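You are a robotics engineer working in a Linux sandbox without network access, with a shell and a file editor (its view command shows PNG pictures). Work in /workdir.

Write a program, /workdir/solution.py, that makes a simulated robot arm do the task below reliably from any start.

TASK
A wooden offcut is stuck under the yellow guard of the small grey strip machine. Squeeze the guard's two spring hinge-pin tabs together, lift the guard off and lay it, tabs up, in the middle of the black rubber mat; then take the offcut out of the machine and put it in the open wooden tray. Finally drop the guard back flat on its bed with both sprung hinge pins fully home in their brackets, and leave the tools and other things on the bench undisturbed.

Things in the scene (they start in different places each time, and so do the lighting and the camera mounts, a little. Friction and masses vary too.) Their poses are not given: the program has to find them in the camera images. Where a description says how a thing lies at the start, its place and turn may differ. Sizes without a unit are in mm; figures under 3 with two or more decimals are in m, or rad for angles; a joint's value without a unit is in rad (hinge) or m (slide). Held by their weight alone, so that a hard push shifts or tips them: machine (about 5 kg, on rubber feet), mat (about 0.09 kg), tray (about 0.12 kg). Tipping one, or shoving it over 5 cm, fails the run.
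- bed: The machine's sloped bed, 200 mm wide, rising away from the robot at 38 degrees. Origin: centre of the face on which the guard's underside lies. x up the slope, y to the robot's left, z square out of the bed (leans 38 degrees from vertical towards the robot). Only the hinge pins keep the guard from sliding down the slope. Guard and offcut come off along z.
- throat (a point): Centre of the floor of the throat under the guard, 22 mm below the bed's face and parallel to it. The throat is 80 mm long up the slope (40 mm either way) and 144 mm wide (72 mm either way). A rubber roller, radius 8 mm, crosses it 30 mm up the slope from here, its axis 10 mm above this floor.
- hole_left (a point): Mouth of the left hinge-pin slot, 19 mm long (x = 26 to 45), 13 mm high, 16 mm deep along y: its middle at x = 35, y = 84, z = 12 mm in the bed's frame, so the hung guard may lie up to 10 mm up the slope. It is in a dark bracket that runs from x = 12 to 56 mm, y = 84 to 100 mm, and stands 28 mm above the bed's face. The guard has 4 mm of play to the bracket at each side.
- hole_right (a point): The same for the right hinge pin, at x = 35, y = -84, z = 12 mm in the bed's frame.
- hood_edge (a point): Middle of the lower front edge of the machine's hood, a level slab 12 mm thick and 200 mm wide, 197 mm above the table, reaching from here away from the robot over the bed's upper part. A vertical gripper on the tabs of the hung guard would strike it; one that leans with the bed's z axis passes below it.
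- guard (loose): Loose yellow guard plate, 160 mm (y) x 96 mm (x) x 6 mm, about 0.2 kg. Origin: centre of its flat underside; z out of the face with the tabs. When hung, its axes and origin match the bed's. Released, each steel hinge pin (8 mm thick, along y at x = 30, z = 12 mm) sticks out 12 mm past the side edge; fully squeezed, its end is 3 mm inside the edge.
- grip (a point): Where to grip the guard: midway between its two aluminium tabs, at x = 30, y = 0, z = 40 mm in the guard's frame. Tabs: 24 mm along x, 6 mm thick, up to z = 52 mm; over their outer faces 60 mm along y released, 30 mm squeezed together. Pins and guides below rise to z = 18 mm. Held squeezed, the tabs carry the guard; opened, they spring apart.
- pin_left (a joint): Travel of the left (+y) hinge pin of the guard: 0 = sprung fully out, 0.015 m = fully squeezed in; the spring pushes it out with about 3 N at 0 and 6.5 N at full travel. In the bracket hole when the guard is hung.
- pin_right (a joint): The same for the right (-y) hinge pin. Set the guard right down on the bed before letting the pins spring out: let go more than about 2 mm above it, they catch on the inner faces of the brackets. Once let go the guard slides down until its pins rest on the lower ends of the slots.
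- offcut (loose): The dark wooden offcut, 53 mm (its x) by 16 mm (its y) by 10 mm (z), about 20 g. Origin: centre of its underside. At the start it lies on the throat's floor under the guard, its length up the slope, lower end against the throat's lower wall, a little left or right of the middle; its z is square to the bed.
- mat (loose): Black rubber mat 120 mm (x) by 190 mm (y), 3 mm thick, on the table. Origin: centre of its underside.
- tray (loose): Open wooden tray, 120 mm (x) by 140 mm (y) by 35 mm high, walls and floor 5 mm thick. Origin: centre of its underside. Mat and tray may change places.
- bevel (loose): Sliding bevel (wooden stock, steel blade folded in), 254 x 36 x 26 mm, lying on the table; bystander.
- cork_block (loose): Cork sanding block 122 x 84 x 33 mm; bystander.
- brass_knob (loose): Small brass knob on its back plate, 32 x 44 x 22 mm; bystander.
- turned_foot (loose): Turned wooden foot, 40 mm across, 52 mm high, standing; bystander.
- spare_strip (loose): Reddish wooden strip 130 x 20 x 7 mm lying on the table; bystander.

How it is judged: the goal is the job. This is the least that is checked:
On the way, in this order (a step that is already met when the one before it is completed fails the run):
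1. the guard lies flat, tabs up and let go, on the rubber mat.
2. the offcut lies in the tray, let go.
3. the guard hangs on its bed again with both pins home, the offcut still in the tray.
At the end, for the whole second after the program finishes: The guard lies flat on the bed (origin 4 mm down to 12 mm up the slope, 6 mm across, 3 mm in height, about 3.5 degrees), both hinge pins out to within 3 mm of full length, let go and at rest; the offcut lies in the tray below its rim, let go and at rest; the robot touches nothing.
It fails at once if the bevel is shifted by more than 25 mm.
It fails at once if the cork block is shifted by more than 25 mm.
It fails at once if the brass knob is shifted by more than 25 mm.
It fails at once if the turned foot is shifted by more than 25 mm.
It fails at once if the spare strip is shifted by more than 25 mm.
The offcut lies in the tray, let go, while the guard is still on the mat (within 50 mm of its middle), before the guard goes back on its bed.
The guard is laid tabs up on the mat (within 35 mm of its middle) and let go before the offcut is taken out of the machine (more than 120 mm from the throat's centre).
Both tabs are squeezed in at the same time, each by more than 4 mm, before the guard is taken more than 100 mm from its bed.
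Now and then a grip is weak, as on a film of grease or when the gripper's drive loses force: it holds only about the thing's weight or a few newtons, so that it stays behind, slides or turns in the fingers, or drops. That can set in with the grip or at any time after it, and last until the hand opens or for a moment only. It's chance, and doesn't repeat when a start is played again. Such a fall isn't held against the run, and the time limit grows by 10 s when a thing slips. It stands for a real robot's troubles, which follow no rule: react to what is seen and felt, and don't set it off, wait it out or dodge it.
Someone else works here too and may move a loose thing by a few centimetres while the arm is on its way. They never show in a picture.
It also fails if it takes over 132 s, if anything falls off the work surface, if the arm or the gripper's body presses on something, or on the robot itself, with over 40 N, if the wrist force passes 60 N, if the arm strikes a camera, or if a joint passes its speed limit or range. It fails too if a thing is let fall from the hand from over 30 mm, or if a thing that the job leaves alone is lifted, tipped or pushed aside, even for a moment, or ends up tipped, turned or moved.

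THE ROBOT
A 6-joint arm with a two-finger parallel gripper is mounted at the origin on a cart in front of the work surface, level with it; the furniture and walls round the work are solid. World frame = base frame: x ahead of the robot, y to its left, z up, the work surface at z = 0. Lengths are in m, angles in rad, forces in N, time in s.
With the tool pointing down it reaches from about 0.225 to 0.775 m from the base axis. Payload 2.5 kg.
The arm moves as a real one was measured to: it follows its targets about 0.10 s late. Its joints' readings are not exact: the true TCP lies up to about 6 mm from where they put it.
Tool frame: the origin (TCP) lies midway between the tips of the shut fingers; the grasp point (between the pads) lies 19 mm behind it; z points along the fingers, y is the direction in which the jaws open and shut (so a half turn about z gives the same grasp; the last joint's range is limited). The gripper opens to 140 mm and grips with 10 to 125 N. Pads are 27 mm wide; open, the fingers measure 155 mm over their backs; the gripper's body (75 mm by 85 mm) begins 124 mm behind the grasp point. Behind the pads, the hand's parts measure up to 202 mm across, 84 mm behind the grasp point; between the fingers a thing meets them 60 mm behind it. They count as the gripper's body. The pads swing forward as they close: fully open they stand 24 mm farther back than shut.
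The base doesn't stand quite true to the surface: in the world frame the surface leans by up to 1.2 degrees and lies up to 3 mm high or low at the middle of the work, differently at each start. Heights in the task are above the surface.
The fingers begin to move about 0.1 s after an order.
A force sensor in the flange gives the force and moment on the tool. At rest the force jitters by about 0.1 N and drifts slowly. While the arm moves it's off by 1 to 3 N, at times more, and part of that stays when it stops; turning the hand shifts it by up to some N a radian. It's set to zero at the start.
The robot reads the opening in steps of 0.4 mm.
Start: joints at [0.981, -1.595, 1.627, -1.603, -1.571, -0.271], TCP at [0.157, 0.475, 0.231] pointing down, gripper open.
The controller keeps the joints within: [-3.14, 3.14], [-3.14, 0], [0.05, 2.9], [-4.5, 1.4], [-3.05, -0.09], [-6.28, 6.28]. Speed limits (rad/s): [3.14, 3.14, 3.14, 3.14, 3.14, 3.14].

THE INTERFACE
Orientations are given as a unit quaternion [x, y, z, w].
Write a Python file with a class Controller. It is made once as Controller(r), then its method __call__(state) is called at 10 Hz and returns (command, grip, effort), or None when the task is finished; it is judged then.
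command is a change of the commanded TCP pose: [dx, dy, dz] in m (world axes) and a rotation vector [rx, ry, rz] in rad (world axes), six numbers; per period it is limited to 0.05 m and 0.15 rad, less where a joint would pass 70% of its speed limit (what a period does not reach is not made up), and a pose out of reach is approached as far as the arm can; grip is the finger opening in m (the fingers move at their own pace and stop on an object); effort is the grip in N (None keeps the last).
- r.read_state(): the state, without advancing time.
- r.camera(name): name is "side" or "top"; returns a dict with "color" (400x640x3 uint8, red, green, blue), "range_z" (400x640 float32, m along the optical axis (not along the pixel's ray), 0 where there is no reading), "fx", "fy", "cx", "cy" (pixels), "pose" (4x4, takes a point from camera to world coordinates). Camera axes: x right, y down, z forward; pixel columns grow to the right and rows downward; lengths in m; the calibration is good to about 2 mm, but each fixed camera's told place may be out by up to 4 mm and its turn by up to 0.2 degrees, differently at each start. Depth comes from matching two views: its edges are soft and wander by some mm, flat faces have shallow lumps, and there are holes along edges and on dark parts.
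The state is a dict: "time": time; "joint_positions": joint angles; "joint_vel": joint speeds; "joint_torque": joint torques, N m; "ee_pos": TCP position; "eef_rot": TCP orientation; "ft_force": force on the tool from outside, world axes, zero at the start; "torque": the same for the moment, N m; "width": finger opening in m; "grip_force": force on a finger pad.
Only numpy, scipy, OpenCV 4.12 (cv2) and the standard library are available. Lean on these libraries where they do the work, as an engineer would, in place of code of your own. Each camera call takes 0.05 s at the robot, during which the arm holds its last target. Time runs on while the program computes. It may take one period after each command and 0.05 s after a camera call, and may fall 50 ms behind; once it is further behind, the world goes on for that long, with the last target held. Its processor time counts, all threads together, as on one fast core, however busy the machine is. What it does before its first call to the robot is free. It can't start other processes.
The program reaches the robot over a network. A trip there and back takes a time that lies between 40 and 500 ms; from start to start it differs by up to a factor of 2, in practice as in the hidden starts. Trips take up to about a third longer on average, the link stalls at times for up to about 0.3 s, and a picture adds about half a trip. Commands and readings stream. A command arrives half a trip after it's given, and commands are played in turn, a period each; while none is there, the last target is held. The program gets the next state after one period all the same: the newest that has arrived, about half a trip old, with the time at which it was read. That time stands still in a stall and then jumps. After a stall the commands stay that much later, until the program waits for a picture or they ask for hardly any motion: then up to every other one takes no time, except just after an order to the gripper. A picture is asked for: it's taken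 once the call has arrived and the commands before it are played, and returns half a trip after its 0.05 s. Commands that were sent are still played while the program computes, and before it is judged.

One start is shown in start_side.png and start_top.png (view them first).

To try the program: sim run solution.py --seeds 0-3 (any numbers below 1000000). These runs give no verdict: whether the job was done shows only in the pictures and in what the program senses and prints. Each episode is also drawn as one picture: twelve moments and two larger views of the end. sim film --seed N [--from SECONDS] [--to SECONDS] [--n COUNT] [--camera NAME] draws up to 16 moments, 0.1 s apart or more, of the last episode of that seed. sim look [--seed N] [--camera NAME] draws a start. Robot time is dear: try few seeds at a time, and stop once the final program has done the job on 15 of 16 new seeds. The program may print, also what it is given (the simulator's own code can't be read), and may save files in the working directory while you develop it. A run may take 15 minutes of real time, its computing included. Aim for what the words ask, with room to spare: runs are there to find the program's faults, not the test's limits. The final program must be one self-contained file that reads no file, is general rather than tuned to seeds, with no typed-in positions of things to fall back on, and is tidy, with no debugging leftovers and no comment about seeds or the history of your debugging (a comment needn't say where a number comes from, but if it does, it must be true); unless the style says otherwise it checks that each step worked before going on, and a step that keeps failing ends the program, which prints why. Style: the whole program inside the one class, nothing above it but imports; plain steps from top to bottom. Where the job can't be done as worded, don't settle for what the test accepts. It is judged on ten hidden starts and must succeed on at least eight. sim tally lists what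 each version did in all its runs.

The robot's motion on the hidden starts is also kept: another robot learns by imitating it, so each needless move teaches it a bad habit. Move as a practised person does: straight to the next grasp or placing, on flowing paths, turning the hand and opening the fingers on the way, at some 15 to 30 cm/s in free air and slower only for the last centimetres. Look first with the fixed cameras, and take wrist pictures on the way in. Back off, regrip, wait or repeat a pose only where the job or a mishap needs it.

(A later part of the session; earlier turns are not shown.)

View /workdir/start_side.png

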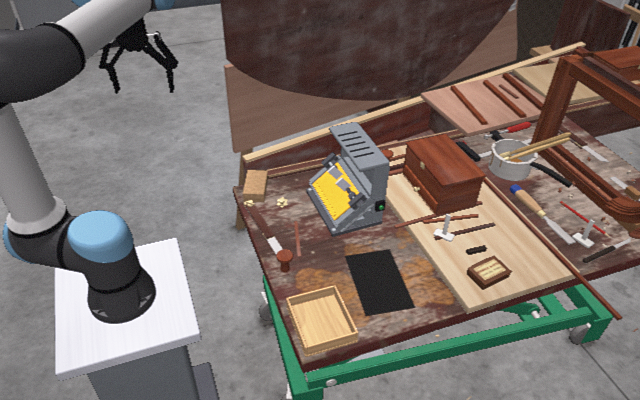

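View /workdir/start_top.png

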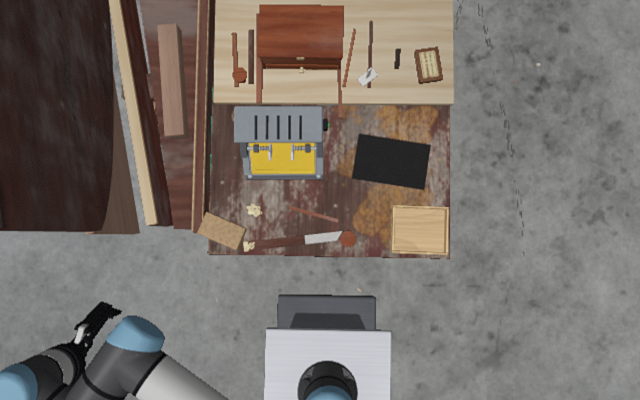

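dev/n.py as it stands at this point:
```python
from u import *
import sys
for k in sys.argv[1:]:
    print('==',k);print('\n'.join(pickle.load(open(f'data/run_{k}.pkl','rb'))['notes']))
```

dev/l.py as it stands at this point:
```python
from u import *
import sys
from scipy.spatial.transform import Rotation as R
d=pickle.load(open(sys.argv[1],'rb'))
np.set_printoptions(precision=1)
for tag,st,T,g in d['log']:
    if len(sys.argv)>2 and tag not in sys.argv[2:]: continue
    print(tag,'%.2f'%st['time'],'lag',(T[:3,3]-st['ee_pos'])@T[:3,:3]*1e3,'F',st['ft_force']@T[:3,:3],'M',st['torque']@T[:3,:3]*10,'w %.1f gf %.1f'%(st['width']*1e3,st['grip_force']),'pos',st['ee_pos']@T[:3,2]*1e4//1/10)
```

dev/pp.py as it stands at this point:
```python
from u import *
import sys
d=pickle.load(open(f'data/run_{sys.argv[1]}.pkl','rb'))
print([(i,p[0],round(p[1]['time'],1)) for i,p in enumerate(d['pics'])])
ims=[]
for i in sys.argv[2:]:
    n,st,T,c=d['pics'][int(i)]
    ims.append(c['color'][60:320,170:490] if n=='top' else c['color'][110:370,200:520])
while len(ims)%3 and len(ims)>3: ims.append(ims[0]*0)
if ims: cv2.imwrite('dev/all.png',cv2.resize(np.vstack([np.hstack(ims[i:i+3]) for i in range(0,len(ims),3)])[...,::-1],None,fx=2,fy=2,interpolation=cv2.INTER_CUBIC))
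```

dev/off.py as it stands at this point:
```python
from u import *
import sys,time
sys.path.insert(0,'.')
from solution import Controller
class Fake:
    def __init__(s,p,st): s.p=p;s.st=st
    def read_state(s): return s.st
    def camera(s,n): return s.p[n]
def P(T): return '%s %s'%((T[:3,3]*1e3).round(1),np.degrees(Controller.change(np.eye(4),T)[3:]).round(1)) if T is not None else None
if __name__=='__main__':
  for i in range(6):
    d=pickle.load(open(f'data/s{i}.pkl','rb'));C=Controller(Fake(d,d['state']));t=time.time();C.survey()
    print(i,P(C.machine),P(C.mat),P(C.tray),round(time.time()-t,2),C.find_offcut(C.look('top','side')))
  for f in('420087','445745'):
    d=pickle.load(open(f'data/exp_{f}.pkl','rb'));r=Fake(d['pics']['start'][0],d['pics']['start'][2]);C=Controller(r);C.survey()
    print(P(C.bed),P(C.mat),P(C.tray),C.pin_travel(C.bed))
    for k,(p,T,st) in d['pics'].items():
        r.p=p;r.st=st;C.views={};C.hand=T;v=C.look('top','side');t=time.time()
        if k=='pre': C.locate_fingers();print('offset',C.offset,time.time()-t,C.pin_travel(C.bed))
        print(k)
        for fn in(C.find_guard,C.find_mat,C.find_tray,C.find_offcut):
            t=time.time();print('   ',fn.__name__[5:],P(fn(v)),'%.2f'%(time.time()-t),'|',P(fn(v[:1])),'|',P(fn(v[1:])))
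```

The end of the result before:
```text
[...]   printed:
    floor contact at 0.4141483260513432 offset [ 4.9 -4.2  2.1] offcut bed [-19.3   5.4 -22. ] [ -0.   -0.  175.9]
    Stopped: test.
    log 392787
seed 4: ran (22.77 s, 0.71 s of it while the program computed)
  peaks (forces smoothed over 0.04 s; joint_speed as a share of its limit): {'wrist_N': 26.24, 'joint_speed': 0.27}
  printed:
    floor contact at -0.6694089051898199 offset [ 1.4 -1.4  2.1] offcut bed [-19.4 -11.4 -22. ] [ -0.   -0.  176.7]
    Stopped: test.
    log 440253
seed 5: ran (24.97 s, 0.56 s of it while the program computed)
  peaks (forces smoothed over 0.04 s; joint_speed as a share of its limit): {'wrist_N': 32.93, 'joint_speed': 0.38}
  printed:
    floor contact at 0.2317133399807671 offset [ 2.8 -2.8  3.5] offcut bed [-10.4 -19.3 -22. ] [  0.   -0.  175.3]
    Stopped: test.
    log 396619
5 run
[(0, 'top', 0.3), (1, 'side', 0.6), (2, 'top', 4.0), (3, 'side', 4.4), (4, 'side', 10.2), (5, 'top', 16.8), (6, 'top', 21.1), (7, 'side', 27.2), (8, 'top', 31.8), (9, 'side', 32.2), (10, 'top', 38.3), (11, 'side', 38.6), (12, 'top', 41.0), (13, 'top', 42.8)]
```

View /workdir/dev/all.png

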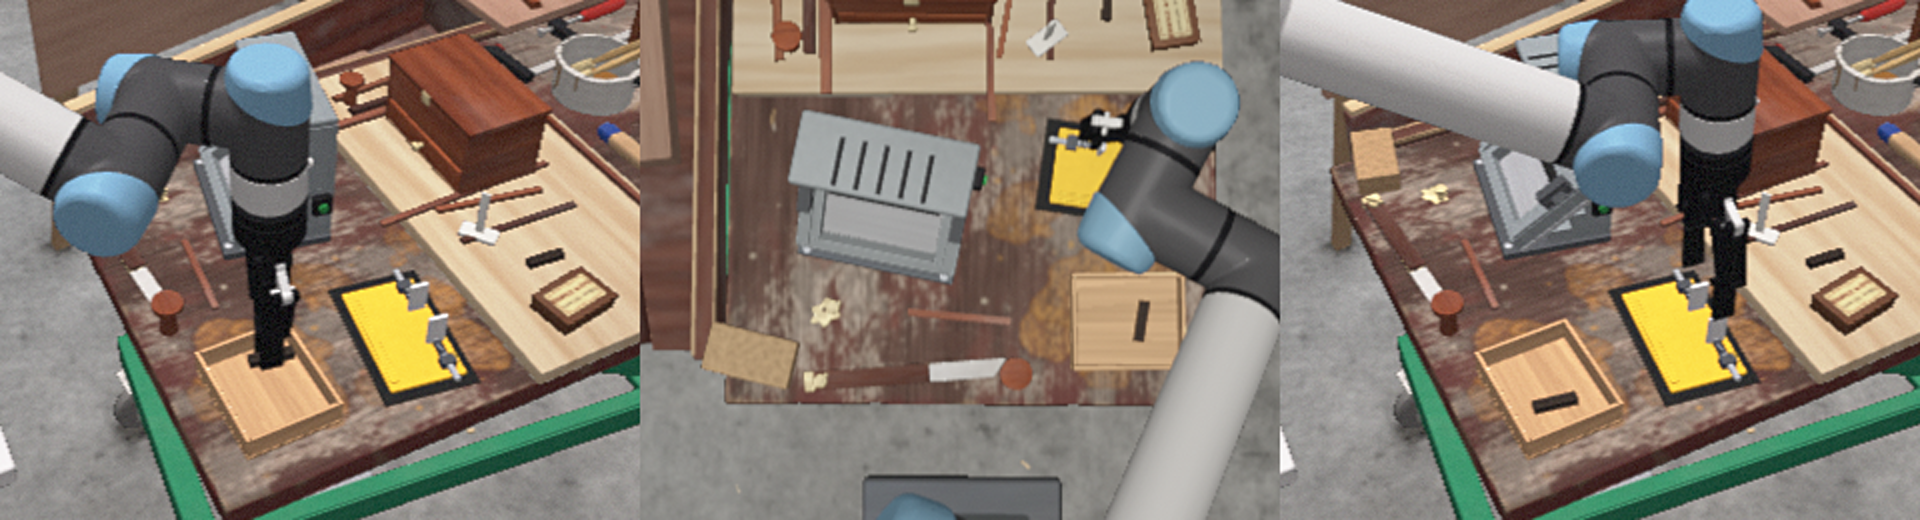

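```bash
cd /workdir; python3 dev/n.py 401183 392787 440253 396619 445745;  python3 dev/l.py data/run_401183.pkl | sed 's/pos.*//;s/^[a-z_]*\///' | awk '$0!~/offcut/' | sed -n '40,135p'
```

```text
== 401183
1.1 guard 1 [582.7 166.6  71.8] [ -4.4 -34.9  -8.9]
1.1 mat 2 tab [  82.2 -146.8   -0. ] [ 0. -0.  3.]
1.1 tray 2 tab [-122.8 -186.8   -0. ] [ 0. -0.  3.]
1.1 machine [580.5 168.7  69.9] [ 0.8 -0.1 -9.5] shift [-1.2561  2.3326  0.0169]
5.3 offset [5.6 1.4 6.3]
5.3 guard 2 bed [ 0.3 -0.4  1. ] [ 0.1 -1.6  0. ]
11.6 guard 1 mat [-3.1 -1.9 53.5] [-0.6  1.8 -0.3]
11.6 in_hand [-33.1  -1.9 -25.5] [-0.6  1.8 -0.3] w 0.027972
11.6 mat 1 mat [ 17. -11.  -0.] [ 0. -0.  0.]
14.8 set_down beyond goal 1.7
19.3 guard 1 mat [-0.1  1.2  3.4] [-1.1 -3.3  0.2]
19.3 mat 1 mat [-2.  3. -0.] [ 0. -0.  0.]
19.3 offcut 1 bed [-17.8  -9.8 -22. ] [ -0.    0.  176.5]
== 392787
0.6 guard 1 [531.3 183.1  66.2] [  0.6 -42.2   1.8]
0.6 mat 2 tab [-102. -172.    0.] [-0.  0. -0.]
0.6 tray 2 tab [ 64.8 -58.    0. ] [-0.  0.  3.]
0.6 machine [533.5 183.6  64.3] [ 0.  -0.9  1.9] shift [ 0.8398  0.4705 -1.4499]
4.2 offset [ 4.9 -4.2  2.1]
4.2 guard 2 bed [0.  0.  0.7] [-0.3 -1.7  0. ]
9.8 guard 1 mat [-4.7 -0.6 54.9] [-0.5  2.  -0.6]
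9.8 in_hand [-34.7  -0.6 -24.1] [-0.5  2.  -0.6] w 0.027972
9.8 mat 1 mat [-11.   20.3   0. ] [-0.  0.  2.]
12.9 set_down beyond goal 2.0
16.6 guard 1 mat [ 1.1 -1.2  3.6] [-0.4  0.4 -0.1]
16.6 mat 1 mat [-0.  2.  0.] [ 0. -0.  0.]
16.6 offcut 1 bed [-19.3   5.4 -22. ] [ -0.   -0.  175.9]
== 440253
0.7 guard 1 [588.4 174.3  66.9] [ -4.3 -36.9  -3.1]
0.7 mat 2 tab [-115.2 -183.    -0. ] [0. 0. 3.]
0.7 tray 2 tab [  70. -135.   -0.] [ 0. -0.  7.]
0.7 machine [588.7 170.8  65.3] [-0.4  1.  -4. ] shift [ 0.1461 -3.0539  0.7745]
4.7 offset [ 1.4 -1.4  2.1]
4.7 guard 2 bed [ 0.2 -0.5  1.3] [-0.  -1.9  0.1]
10.3 guard 1 mat [-3.4 -1.9 53.9] [-0.5  2.1 -0.3]
10.3 in_hand [-33.4  -1.9 -25.1] [-0.5  2.1 -0.3] w 0.027972
10.3 mat 1 mat [ 2. -2.  0.] [-0.  0.  0.]
13.0 set_down beyond goal 2.0
16.9 guard 1 mat [-1.3  1.3  3. ] [-1.1  0.5 -0.3]
16.9 mat 1 mat [-2.  3.  0.] [-0.  0.  0.]
16.9 offcut 1 bed [-19.4 -11.4 -22. ] [ -0.   -0.  176.7]
== 396619
0.8 guard 1 [526.6 125.2  65.2] [ -1.1 -37.2  -5.1]
0.8 mat 2 tab [  90.3 -162.     0. ] [-0. -0.  8.]
0.8 tray 2 tab [ -62. -217.    0.] [-0. -0. -1.]
0.8 machine [524.6 123.7  67.1] [ 0.9  0.  -5.1] shift [-1.8833 -1.7559  4.5434]
4.7 offset [ 2.8 -2.8  3.5]
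4.7 guard 2 bed [ 0.2 -0.1  0.6] [ 0.2 -1.1 -0. ]
10.7 guard 1 mat [-3.4  0.7 52.7] [-0.4  1.3 -0.2]
10.7 in_hand [-33.4   0.7 -26.3] [-0.4  1.3 -0.2] w 0.027972
10.7 mat 1 mat [ 0.  0. -0.] [-0. -0.  0.]
13.9 set_down beyond goal 3.2
18.1 guard 1 mat [-0.5 -2.3  3.2] [-2.3 -3.4 -0.2]
18.1 mat 1 mat [ 0.  0. -0.] [-0. -0.  0.]
18.1 offcut 1 None
18.8 offcut 2 bed [-10.4 -19.3 -22. ] [  0.   -0.  175.3]
== 445745
0.7 guard 1 [555.  192.4  60.9] [  1.3 -34.4   7.7]
0.7 mat 2 tab [  80. -145.   -0.] [-0. -0. -5.]
0.7 tray 2 tab [-117.2 -163.2    0. ] [ 0. -0.  7.]
0.7 machine [556.2 187.5  62.6] [-0.1  1.   7.7] shift [ 2.0689 -4.5202  1.4399]
4.5 offset [ 3.5 -1.4  2.1]
4.5 guard 2 bed [ 0.  -0.1  0.4] [-0.1 -0.5  0.1]
10.3 guard 1 mat [-3.7 -0.6 54.9] [-0.1  0.9 -0.5]
10.3 in_hand [-33.7  -0.6 -24.1] [-0.1  0.9 -0.5] w 0.027972
10.3 mat 1 mat [-0. -0. -0.] [0. 0. 0.]
12.8 set_down beyond goal 0.4
16.7 guard 1 mat [ 1.2 -0.6  3.1] [-1.3 -4.1 -0. ]
16.7 mat 1 mat [-0. -0. -0.] [0. 0. 0.]
16.7 offcut 1 bed [-17.8   8.7 -22. ] [ -0.   -0.  176.8]
pick_guard/grasp/approach/move 6.67 lag [-0.  0. 16.] F [-3.   2.1 -1.6] M [ -0.2 -12.2   0.3] w 80.1 gf 0.0 
pick_guard/grasp/work_jaws 6.72 lag [ 0.   0.  10.6] F [-2.4  0.8 -1.1] M [ -0.2 -12.3   0.3] w 80.1 gf 0.0 
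pick_guard/grasp/work_jaws 6.87 lag [ 0.1 -0.   2.3] F [-1.9  1.4 -2. ] M [ -0.1 -12.2   0.3] w 80.1 gf 0.0 
pick_guard/grasp/work_jaws 6.97 lag [ 0.1 -0.  -1.9] F [-2.3  1.7 -1.7] M [ -0.3 -12.1   0.2] w 80.1 gf 0.0 
pick_guard/grasp/work_jaws 7.07 lag [ 0.1 -0.  -4.4] F [-2.4  1.8 -1.8] M [ -0.3 -12.2   0.4] w 80.1 gf 0.0 
pick_guard/grasp/work_jaws 7.12 lag [ 0.  -0.  -5.5] F [-2.2  1.6 -1.8] M [ -0.3 -12.1   0.3] w 80.1 gf 0.0 
pick_guard/grasp 7.26 lag [ 0.1  0.  -5.5] F [-2.5  1.8 -1.9] M [ -0.3 -12.2   0.3] w 80.1 gf 0.0 
pick_guard/grasp 7.37 lag [ 0.   0.  -4.1] F [-2.6  1.3 -1.7] M [ -0.3 -12.2   0.3] w 69.9 gf 0.0 
pick_guard/grasp 7.46 lag [ 0.  -0.  -2.8] F [-2.8  1.5  0.5] M [  0.  -12.9  -0.2] w 60.1 gf 2.6 
pick_guard/grasp 7.57 lag [ 0.1  0.  -1.6] F [-2.7  1.4  0.4] M [  0.4 -13.2   0.8] w 50.3 gf 4.3 
pick_guard/grasp 7.66 lag [ 0.2 -0.  -0.8] F [-3.9  1.6  0.8] M [ -0.1 -17.6   0.2] w 40.4 gf 5.3 
pick_guard/grasp 7.77 lag [ 0.3  0.  -0.2] F [-4.   1.6  0.6] M [ -0.1 -17.    0.3] w 30.2 gf 6.5 
lay_guard/travel/move 7.83 lag [ 0.1  0.1 -1.9] F [-4.2  1.7 -2.6] M [  0.4 -16.7   0.6] w 28.0 gf 24.3 
lay_guard/travel/move 7.97 lag [ 0.1  0.1 -7.6] F [-3.5  1.5 -1.9] M [  1.  -15.3   0.5] w 28.0 gf 24.3 
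lay_guard/travel/move 8.03 lag [  0.1   0.1 -18.9] F [-3.5  1.5 -2.1] M [  1.1 -15.3   0.7] w 28.0 gf 24.3 
lay_guard/travel/move 8.17 lag [  0.1   0.1 -34. ] F [-3.6  1.6 -1.9] M [  1.  -15.2   0.6] w 28.0 gf 24.3 
lay_guard/travel/move 8.26 lag [  0.1   0.1 -51. ] F [-3.7  1.6 -1.9] M [  1.1 -15.4   0.6] w 28.0 gf 24.3 
lay_guard/travel/move 8.34 lag [ -0.1   1.2 -67. ] F [-3.8  1.5  0.2] M [  0.9 -16.2   0.5] w 28.0 gf 24.4 
lay_guard/travel/move 8.47 lag [ -1.5   6.2 -77.7] F [-3.2  1.9  1.9] M [ -0.  -17.3   0.3] w 28.0 gf 24.5 
lay_guard/travel/move 8.57 lag [ -5.6  17.9 -79.4] F [-3.8  1.9  2.3] M [  0.3 -17.3   0.3] w 28.0 gf 24.5 
lay_guard/travel/move 8.66 lag [-12.   36.8 -71.4] F [-3.6  1.2  2.5] M [  0.3 -17.1   0.4] w 28.0 gf 24.5 
lay_guard/travel/move 8.77 lag [-18.8  60.3 -53.7] F [-4.   1.6  2.1] M [  0.6 -17.1   0.5] w 28.0 gf 24.5 
lay_guard/travel/move 8.87 lag [-24.6  85.3 -34. ] F [-3.5  1.2  1. ] M [  1.  -17.1   0.6] w 28.0 gf 24.5 
lay_guard/travel/move 8.97 lag [-29.  108.8 -15.1] F [-4.1  1.   1.6] M [  2.  -16.9   0.4] w 28.0 gf 24.5 
lay_guard/travel/move 9.06 lag [-32.4 129.   -0.1] F [-3.4  0.4  0.7] M [  3.4 -16.6   0. ] w 28.0 gf 24.5 
lay_guard/travel/move 9.17 lag [-33.9 141.1  11.6] F [-3.6  0.8  1.8] M [  3.4 -16.    0.1] w 28.0 gf 24.5 
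lay_guard/travel/move 9.26 lag [-32.8 147.8  17.9] F [-3.5 -0.4  2.1] M [  3.2 -15.3   0.1] w 28.0 gf 24.5 
lay_guard/travel/move 9.35 lag [-25.6 148.5  21.9] F [-2.3 -0.2  0.7] M [  2.3 -14.4   0.3] w 28.0 gf 24.5 
lay_guard/travel/move 9.47 lag [ -7.9 138.3  23.8] F [-2.4  0.3  2.3] M [  1.7 -12.5   0.4] w 28.0 gf 24.5 
lay_guard/travel/move 9.57 lag [ 14.9 130.2  25.3] F [-1.6  1.1  2.6] M [  1.5 -11.1   0.4] w 28.0 gf 24.5 
lay_guard/travel/move 9.62 lag [ 37.6 134.   27.7] F [-3.5  1.3  2.5] M [  1.5 -10.7   0.4] w 28.0 gf 24.5 
lay_guard/travel/move 9.72 lag [ 64.1 123.8  26.5] F [-2.6  2.   2.2] M [ 0.9 -9.7  0.5] w 28.0 gf 24.5 
lay_guard/travel/move 9.87 lag [ 88.5 107.3  22.9] F [-3.7  0.8  2.4] M [ 0.7 -8.2  0.5] w 28.0 gf 24.5 
lay_guard/travel/move 9.95 lag [107.2 108.4  20.8] F [-1.7  4.6  2.5] M [-5.2 -4.9  1.4] w 28.0 gf 24.5 
lay_guard/travel/move 10.06 lag [118.7 109.5  19.8] F [-3.9  0.4  0.9] M [ 1.7 -7.4  0.5] w 28.0 gf 24.5 
lay_guard/travel/move 10.17 lag [117.  102.3  22. ] F [-3.   1.6  1.8] M [ 0.4 -5.6  0.4] w 28.0 gf 24.5 
lay_guard/travel/move 10.23 lag [111.9  96.9  30.6] F [-3.9  1.9  1.9] M [ 0.7 -4.4  0.5] w 28.0 gf 24.5 
lay_guard/travel/move 10.36 lag [90.1 77.7 39.6] F [-2.4  2.   1.8] M [ 0.4 -2.8  0.4] w 28.0 gf 24.5 
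lay_guard/travel/move 10.47 lag [68.9 59.5 46.8] F [-3.2  0.8  2.5] M [ 0.2 -1.9  0.5] w 28.0 gf 24.5 
lay_guard/travel/move 10.57 lag [49.3 42.5 49.1] F [-2.  1.  3.] M [-0.  -0.7  0.5] w 28.0 gf 24.5 
lay_guard/travel/move 10.62 lag [38.3 33.  48.8] F [-1.9  1.   2.7] M [-0.  -0.2  0.3] w 28.0 gf 24.5 
lay_guard/travel 10.77 lag [15.7 13.5 41.7] F [-0.6  1.5  1.6] M [-1.5  2.4  0.4] w 28.0 gf 24.5 
lay_guard/set_down/set_down/approach/move 10.83 lag [ 9.2  7.7 36.1] F [-1.9  2.5  1.1] M [-1.   1.6  0.3] w 28.0 gf 24.5 
lay_guard/set_down/set_down/approach/move 11.75 lag [2.6 1.4 1.1] F [-2.1  1.4  1.6] M [-0.1  0.6  0.3] w 28.0 gf 24.5 
lay_guard/set_down/set_down/approach/move 11.85 lag [6.3 3.4 3.1] F [-2.2  1.3  1.5] M [0.1 0.5 0.5] w 28.0 gf 24.5 
lay_guard/set_down/set_down/approach/move 11.93 lag [10.7  5.9  6.3] F [-2.1  1.2  1.6] M [-0.1  0.6  0.2] w 28.0 gf 24.5 
lay_guard/set_down/set_down/approach/move 12.05 lag [14.6  8.1 10.5] F [-2.1  1.4  1.5] M [0.1 0.5 0.3] w 28.0 gf 24.5 
lay_guard/set_down/set_down/approach/move 12.14 lag [16.7  9.3 15.9] F [-2.3  1.1  1.7] M [0.1 0.3 0.4] w 28.0 gf 24.5 
lay_guard/set_down/set_down/approach/move 12.25 lag [16.6  9.3 21.8] F [-2.   1.1  1.8] M [0.3 0.4 0.3] w 28.0 gf 24.5 
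lay_guard/set_down/set_down/approach/move 12.32 lag [15.3  8.6 28. ] F [-2.5  1.   1.7] M [ 0.5 -0.1  0.3] w 28.0 gf 24.5 
lay_guard/set_down/set_down/approach/move 12.45 lag [11.   6.2 31.9] F [-2.4  0.9  1.7] M [0.1 0.1 0.4] w 28.0 gf 24.5 
lay_guard/set_down/set_down/approach/move 12.54 lag [ 7.2  4.1 34.4] F [-2.5  1.2  2. ] M [-0.1  0.2  0.4] w 28.0 gf 24.5 
lay_guard/set_down/set_down/approach/move 12.64 lag [ 3.6  2.  33.8] F [-2.7  1.5  1. ] M [-0.5  0.1  0.3] w 28.0 gf 24.5 
lay_guard/set_down/set_down/approach/move 12.73 lag [ 1.5  0.8 30.9] F [-1.5  1.4  1.6] M [-0.6  0.1  0.3] w 28.0 gf 24.5 
lay_guard/set_down/set_down/approach/move 12.84 lag [ 0.5  0.2 24.7] F [-1.9  0.5  1.4] M [-0.4 -0.3  0.4] w 28.0 gf 24.5 
lay_guard/set_down/set_down/approach/move 12.94 lag [ 0.2  0.1 18.2] F [-2.2  1.2  1.6] M [-0.3 -0.5  0.2] w 28.0 gf 24.5 
lay_guard/set_down/set_down 13.01 lag [ 0.2  0.1 13.9] F [-2.1  1.   2.3] M [-0.2 -0.3  0.3] w 28.0 gf 24.5 
lay_guard/set_down/set_down 13.11 lag [0.2 0.1 8.2] F [-1.7  1.4  1.9] M [-0.2 -0.2  0.2] w 28.0 gf 24.5 
lay_guard/set_down/set_down 13.24 lag [0.2 0.1 2.9] F [-2.3  1.1  2.3] M [-0.2 -0.3  0.3] w 28.0 gf 24.5 
lay_guard/set_down/set_down 13.34 lag [0.2 0.1 1.6] F [-2.1  1.3  2.2] M [-0.2 -0.3  0.3] w 28.0 gf 24.5 
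lay_guard/set_down/set_down 13.42 lag [0.2 0.1 1.6] F [-2.4  1.5  1.9] M [-0.2 -0.3  0.4] w 28.0 gf 24.5 
lay_guard/set_down/set_down 13.55 lag [0.2 0.1 1.6] F [-2.4  1.4  1.9] M [-0.3 -0.3  0.4] w 28.0 gf 24.5 
lay_guard/set_down/set_down 13.65 lag [0.2 0.1 1.6] F [-2.3  1.3  1.7] M [-0.2 -0.4  0.2] w 28.0 gf 24.5 
lay_guard/set_down/set_down 13.75 lag [0.1 0.1 1.6] F [-2.4  1.1  1.5] M [-0.2 -0.3  0.4] w 28.0 gf 24.5 
lay_guard/set_down/set_down 13.82 lag [0.1 0.1 1.6] F [-2.3  1.7  1.7] M [-0.3 -0.3  0.3] w 28.0 gf 24.5 
lay_guard/set_down/set_down 13.91 lag [0.2 0.1 1.6] F [-2.3  1.3  1.8] M [-0.2 -0.3  0.3] w 28.0 gf 24.5 
lay_guard/set_down/set_down 14.03 lag [0.2 0.1 1.6] F [-2.4  1.2  2. ] M [-0.3 -0.3  0.4] w 28.0 gf 24.5 
lay_guard/set_down/set_down 14.15 lag [0.2 0.1 1.6] F [-2.1  1.1  1.9] M [-0.3 -0.3  0.4] w 28.0 gf 24.5 
lay_guard/set_down/set_down 14.24 lag [0.2 0.1 1.6] F [-2.1  1.1  1.9] M [-0.3 -0.3  0.4] w 28.0 gf 24.5 
lay_guard/set_down/set_down 14.34 lag [0.2 0.1 1.6] F [-2.   1.   2.1] M [-0.3 -0.5  0.3] w 28.0 gf 24.5 
lay_guard/set_down/set_down 14.43 lag [0.2 0.1 1.6] F [-1.9  1.2  1.8] M [-0.2 -0.3  0.2] w 28.0 gf 24.5 
lay_guard/set_down/set_down 14.54 lag [0.1 0.1 1.6] F [-2.5  1.2  1.9] M [-0.2 -0.3  0.4] w 28.0 gf 24.5 
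lay_guard/set_down/set_down 14.62 lag [0.2 0.1 1.6] F [-2.4  0.1  0.2] M [ 1.8 -1.3  0.4] w 28.0 gf 24.6 
lay_guard/set_down/set_down 14.75 lag [0.1 0.1 0.2] F [-4.3 -0.6 -4.5] M [ 4.7 -9.1  0.7] w 28.0 gf 25.1 
lay_guard/release/work_jaws 14.84 lag [0.1 0.1 0.8] F [-4.8 -0.8 -4.7] M [ 5.  -9.7  0.6] w 28.0 gf 25.1 
lay_guard/release/work_jaws 14.93 lag [0.1 0.1 1.6] F [-4.7 -1.1 -4.9] M [  5.4 -10.4   0.6] w 28.0 gf 25.1 
lay_guard/release/work_jaws 15.04 lag [0.  0.1 2.7] F [-6.  -1.5 -7.9] M [  7.  -13.7   0.8] w 28.0 gf 25.4 
lay_guard/release/work_jaws 15.15 lag [-0.   0.1  4.1] F [ -8.6  -2.9 -13.9] M [ 11.  -21.8   0.6] w 28.0 gf 26.0 
lay_guard/release/work_jaws 15.22 lag [-0.1  0.1  5.8] F [ -9.2  -3.  -14.7] M [ 12.1 -24.4   0.7] w 28.0 gf 26.1 
lay_guard/release 15.35 lag [0.1 0.1 6. ] F [-6.  -1.4 -5.6] M [  6.  -12.6   0.7] w 28.0 gf 25.2 
travel/move 15.45 lag [-0.1  0.   3.5] F [-1.1  1.1 -0.5] M [-1.6  1.9 -0.5] w 38.2 gf 5.5 
travel/move 15.53 lag [-0.1 -0.  -2.9] F [-1.7  1.1  0.2] M [-1.6  1.6 -0.3] w 48.4 gf 4.4 
travel/move 15.63 lag [ -0.   -0.  -15.4] F [-2.   1.   0.9] M [-1.3  0.7 -0.2] w 59.0 gf 3.2 
travel/move 15.74 lag [ -0.  -0. -32.] F [-2.1  1.  -0.7] M [-0.3 -0.4  0.3] w 69.2 gf 0.0 
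travel/move 15.83 lag [  0.    0.  -50.5] F [-2.2  0.9 -0.4] M [-0.3 -0.4  0.3] w 79.4 gf 0.0 
travel/move 15.95 lag [ -0.1  -0.2 -67.5] F [-2.   1.  -0.3] M [-0.2 -0.4  0.2] w 80.1 gf 0.0 
travel/move 16.04 lag [ -2.6  -2.5 -80.6] F [-2.3  1.3  0.2] M [-0.1 -0.5  0.2] w 80.1 gf 0.0 
travel/move 16.15 lag [ -9.1  -8.5 -85.5] F [-2.5  1.6  1.6] M [ 0.1 -0.5  0.2] w 80.1 gf 0.0 
travel/move 16.23 lag [-21.7 -19.9 -83.1] F [-1.4  2.   0.8] M [-0.  -0.5  0.3] w 80.1 gf 0.0 
travel/move 16.35 lag [-39.  -34.5 -70. ] F [-1.   1.4 -0.1] M [-0.1 -0.5  0.3] w 80.1 gf 0.0 
travel/move 16.43 lag [-58.7 -50.4 -60.7] F [-1.7  1.1  0.3] M [-0.2 -0.3  0.2] w 80.1 gf 0.0 
travel/move 16.54 lag [-79.4 -65.9 -45.5] F [-1.8  2.4 -0.4] M [-0.6  0.   0.2] w 80.1 gf 0.0 
travel/move 16.63 lag [-98.4 -79.5 -36.9] F [-1.5  1.7 -0.4] M [-1.1  0.7  0.1] w 80.1 gf 0.0 
travel/move 16.73 lag [-113.4  -89.4  -30.7] F [-1.1  3.  -0.9] M [-1.3  1.  -0. ] w 66.2 gf 0.0 
travel/move 16.79 lag [-126.8  -99.3  -32.1] F [-1.3  2.5 -0.2] M [-0.5  0.2  0.1] w 51.4 gf 0.0 
travel/move 16.95 lag [-117.2  -95.5  -28.6] F [-0.5  2.2 -0.6] M [-0.3 -0.8  0.2] w 43.8 gf 0.0
```

```bash
cd /workdir; python3 dev/l.py data/run_401183.pkl | sed 's/pos.*//;s/^[a-z_]*\///' | tail -14; python3 dev/pp.py 396619 5 6
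```

View /workdir/dev/all.png

```text
pick_offcut 22.53 lag [-0.  -0.   1.5] F [-2.4  2.1 -1.7] M [ -1.  -11.7   0.3] w 43.8 gf 0.0 
pick_offcut 22.62 lag [-0.   0.   1.6] F [-2.4  2.2 -1.7] M [ -0.8 -11.6   0.3] w 43.8 gf 0.0 
pick_offcut 22.72 lag [-0.   0.   1.6] F [-2.4  1.8 -1.6] M [ -0.9 -11.7   0.2] w 43.8 gf 0.0 
pick_offcut 22.83 lag [-0.   0.   1.5] F [-2.7  1.9 -1.9] M [ -1.  -11.7   0.3] w 43.8 gf 0.0 
pick_offcut 22.93 lag [-0.  -0.   1.6] F [-2.4  1.9 -1.8] M [ -0.9 -11.9   0.3] w 43.8 gf 0.0 
pick_offcut 23.04 lag [-0.   0.   1.5] F [-2.4  1.7 -1.9] M [ -0.9 -11.7   0.2] w 43.8 gf 0.0 
pick_offcut 23.13 lag [-0.   0.   1.5] F [-2.4  1.9 -2.3] M [ -0.8 -11.7   0.1] w 43.8 gf 0.0 
pick_offcut 23.24 lag [-0.   0.   1.5] F [-2.4  1.9 -2.1] M [ -0.9 -11.7   0.2] w 43.8 gf 0.0 
pick_offcut 23.34 lag [0.  0.  1.5] F [-2.2  1.8 -2.1] M [ -0.9 -11.7   0.3] w 43.8 gf 0.0 
pick_offcut 23.43 lag [0.  0.  1.5] F [-2.4  1.8 -2. ] M [ -1.  -11.7   0.2] w 43.8 gf 0.0 
pick_offcut 23.54 lag [-0.  -0.   1.5] F [-2.3  1.9 -2.2] M [ -0.9 -11.8   0.3] w 43.8 gf 0.0 
pick_offcut 23.63 lag [-0.   0.   1.5] F [-2.8  2.1 -4.5] M [ -1.  -13.3   0.2] w 43.8 gf 1.1 
pick_offcut 23.73 lag [-0.   0.1 -3.6] F [ -4.4   3.1 -11.9] M [ -3.7 -19.7  -0.3] w 43.8 gf 4.9 
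 23.81 lag [-0.1  0.1 -3.7] F [ -6.2   4.6 -18.6] M [ -6.7 -25.   -0.3] w 43.8 gf 8.1 
[(0, 'top', 0.3), (1, 'side', 0.8), (2, 'top', 4.2), (3, 'side', 4.7), (4, 'side', 10.7), (5, 'top', 18.1), (6, 'side', 18.8)]
```

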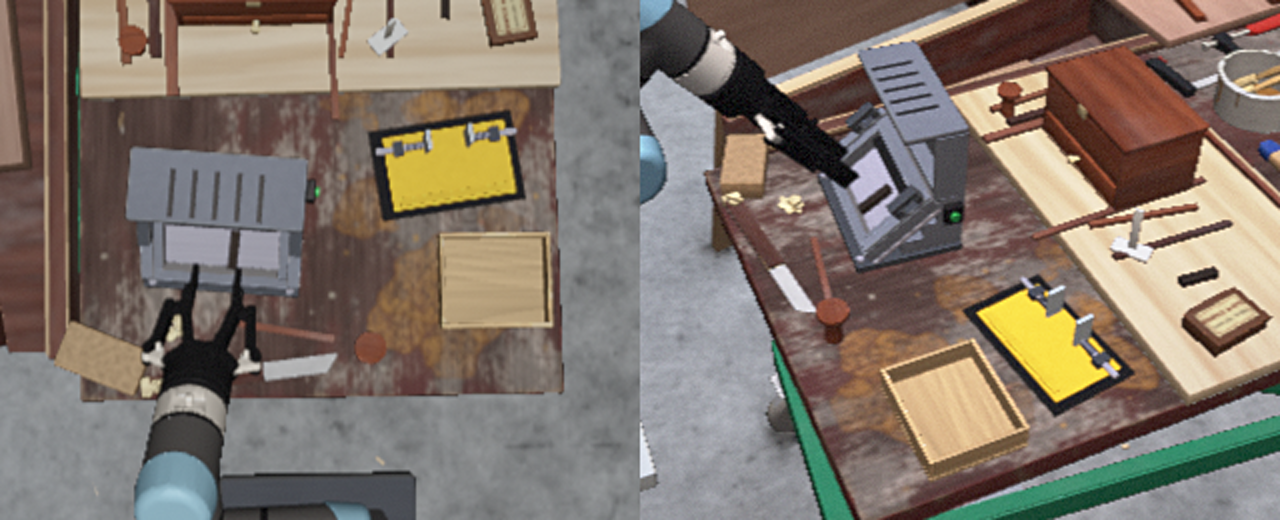

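```bash
cd /workdir; cat > dev/replay.py <<'E'
from off import *
def load(k):
    d=pickle.load(open(f'data/run_{k}.pkl','rb'));p=d['pics']
    r=Fake({'top':p[0][3],'side':p[1][3]},p[0][1]);C=Controller(r);C.survey()
    def view(i):
        n,st,T,c=p[i];r.p={n:c};r.st=st;C.views={};C.hand=T;return C.look(n)[0]
    return C,view,p
E
cat > dev/t4.py <<'E'
from replay import *
for k,y in(('401183',-.0098),('392787',.0054),('440253',-.0114),('396619',-.0193),('445745',.0087),('420087',-.0012)):
    C,view,p=load(k)
    for i in range(5,len(p)):
        if p[i][1]['time']>20:break
        v=view(i);g=lambda F,q:C.sample(v['rgb'],C.project(v,C.world(F,np.array(q)))[None])[0].mean(0).round()
        print(k,v['name'],'offcut',g(C.bed,[(x,y,-.012) for x in np.arange(-.02,.005,.003)]),'floor',g(C.bed,[(-.005,.055,-.022)]),'roller',g(C.bed,[(.028,yy,-.004) for yy in(-.03,0,.03)]),'hood',g(C.machine,[(.05,-.08,.143),(.06,-.08,.143)]))
C,view,p=load('420087')
for i in(8,9):
    v=view(i);print(g(C.tray,[(x,-.02,.015) for x in(-.01,0,.01)]))
E
python3 dev/t4.py
```

```text
401183 top offcut [61. 50. 42.] floor [173. 171. 168.] roller [50. 50. 49.] hood [155. 164. 167.]
392787 top offcut [59. 49. 43.] floor [160. 155. 158.] roller [101. 102. 104.] hood [162. 165. 170.]
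440253 top offcut [54. 46. 40.] floor [157. 157. 166.] roller [36. 37. 38.] hood [139. 147. 153.]
396619 top offcut [72. 66. 66.] floor [163. 161. 173.] roller [85. 87. 91.] hood [121. 125. 136.]
396619 side offcut [53. 45. 41.] floor [197. 193. 218.] roller [32. 33. 32.] hood [137. 140. 160.]
445745 top offcut [56. 45. 37.] floor [149. 147. 142.] roller [44. 43. 40.] hood [135. 142. 146.]
420087 top offcut [61. 51. 44.] floor [168. 167. 167.] roller [90. 93. 92.] hood [162. 166. 166.]
[78. 64. 53.]
[60. 51. 48.]
```

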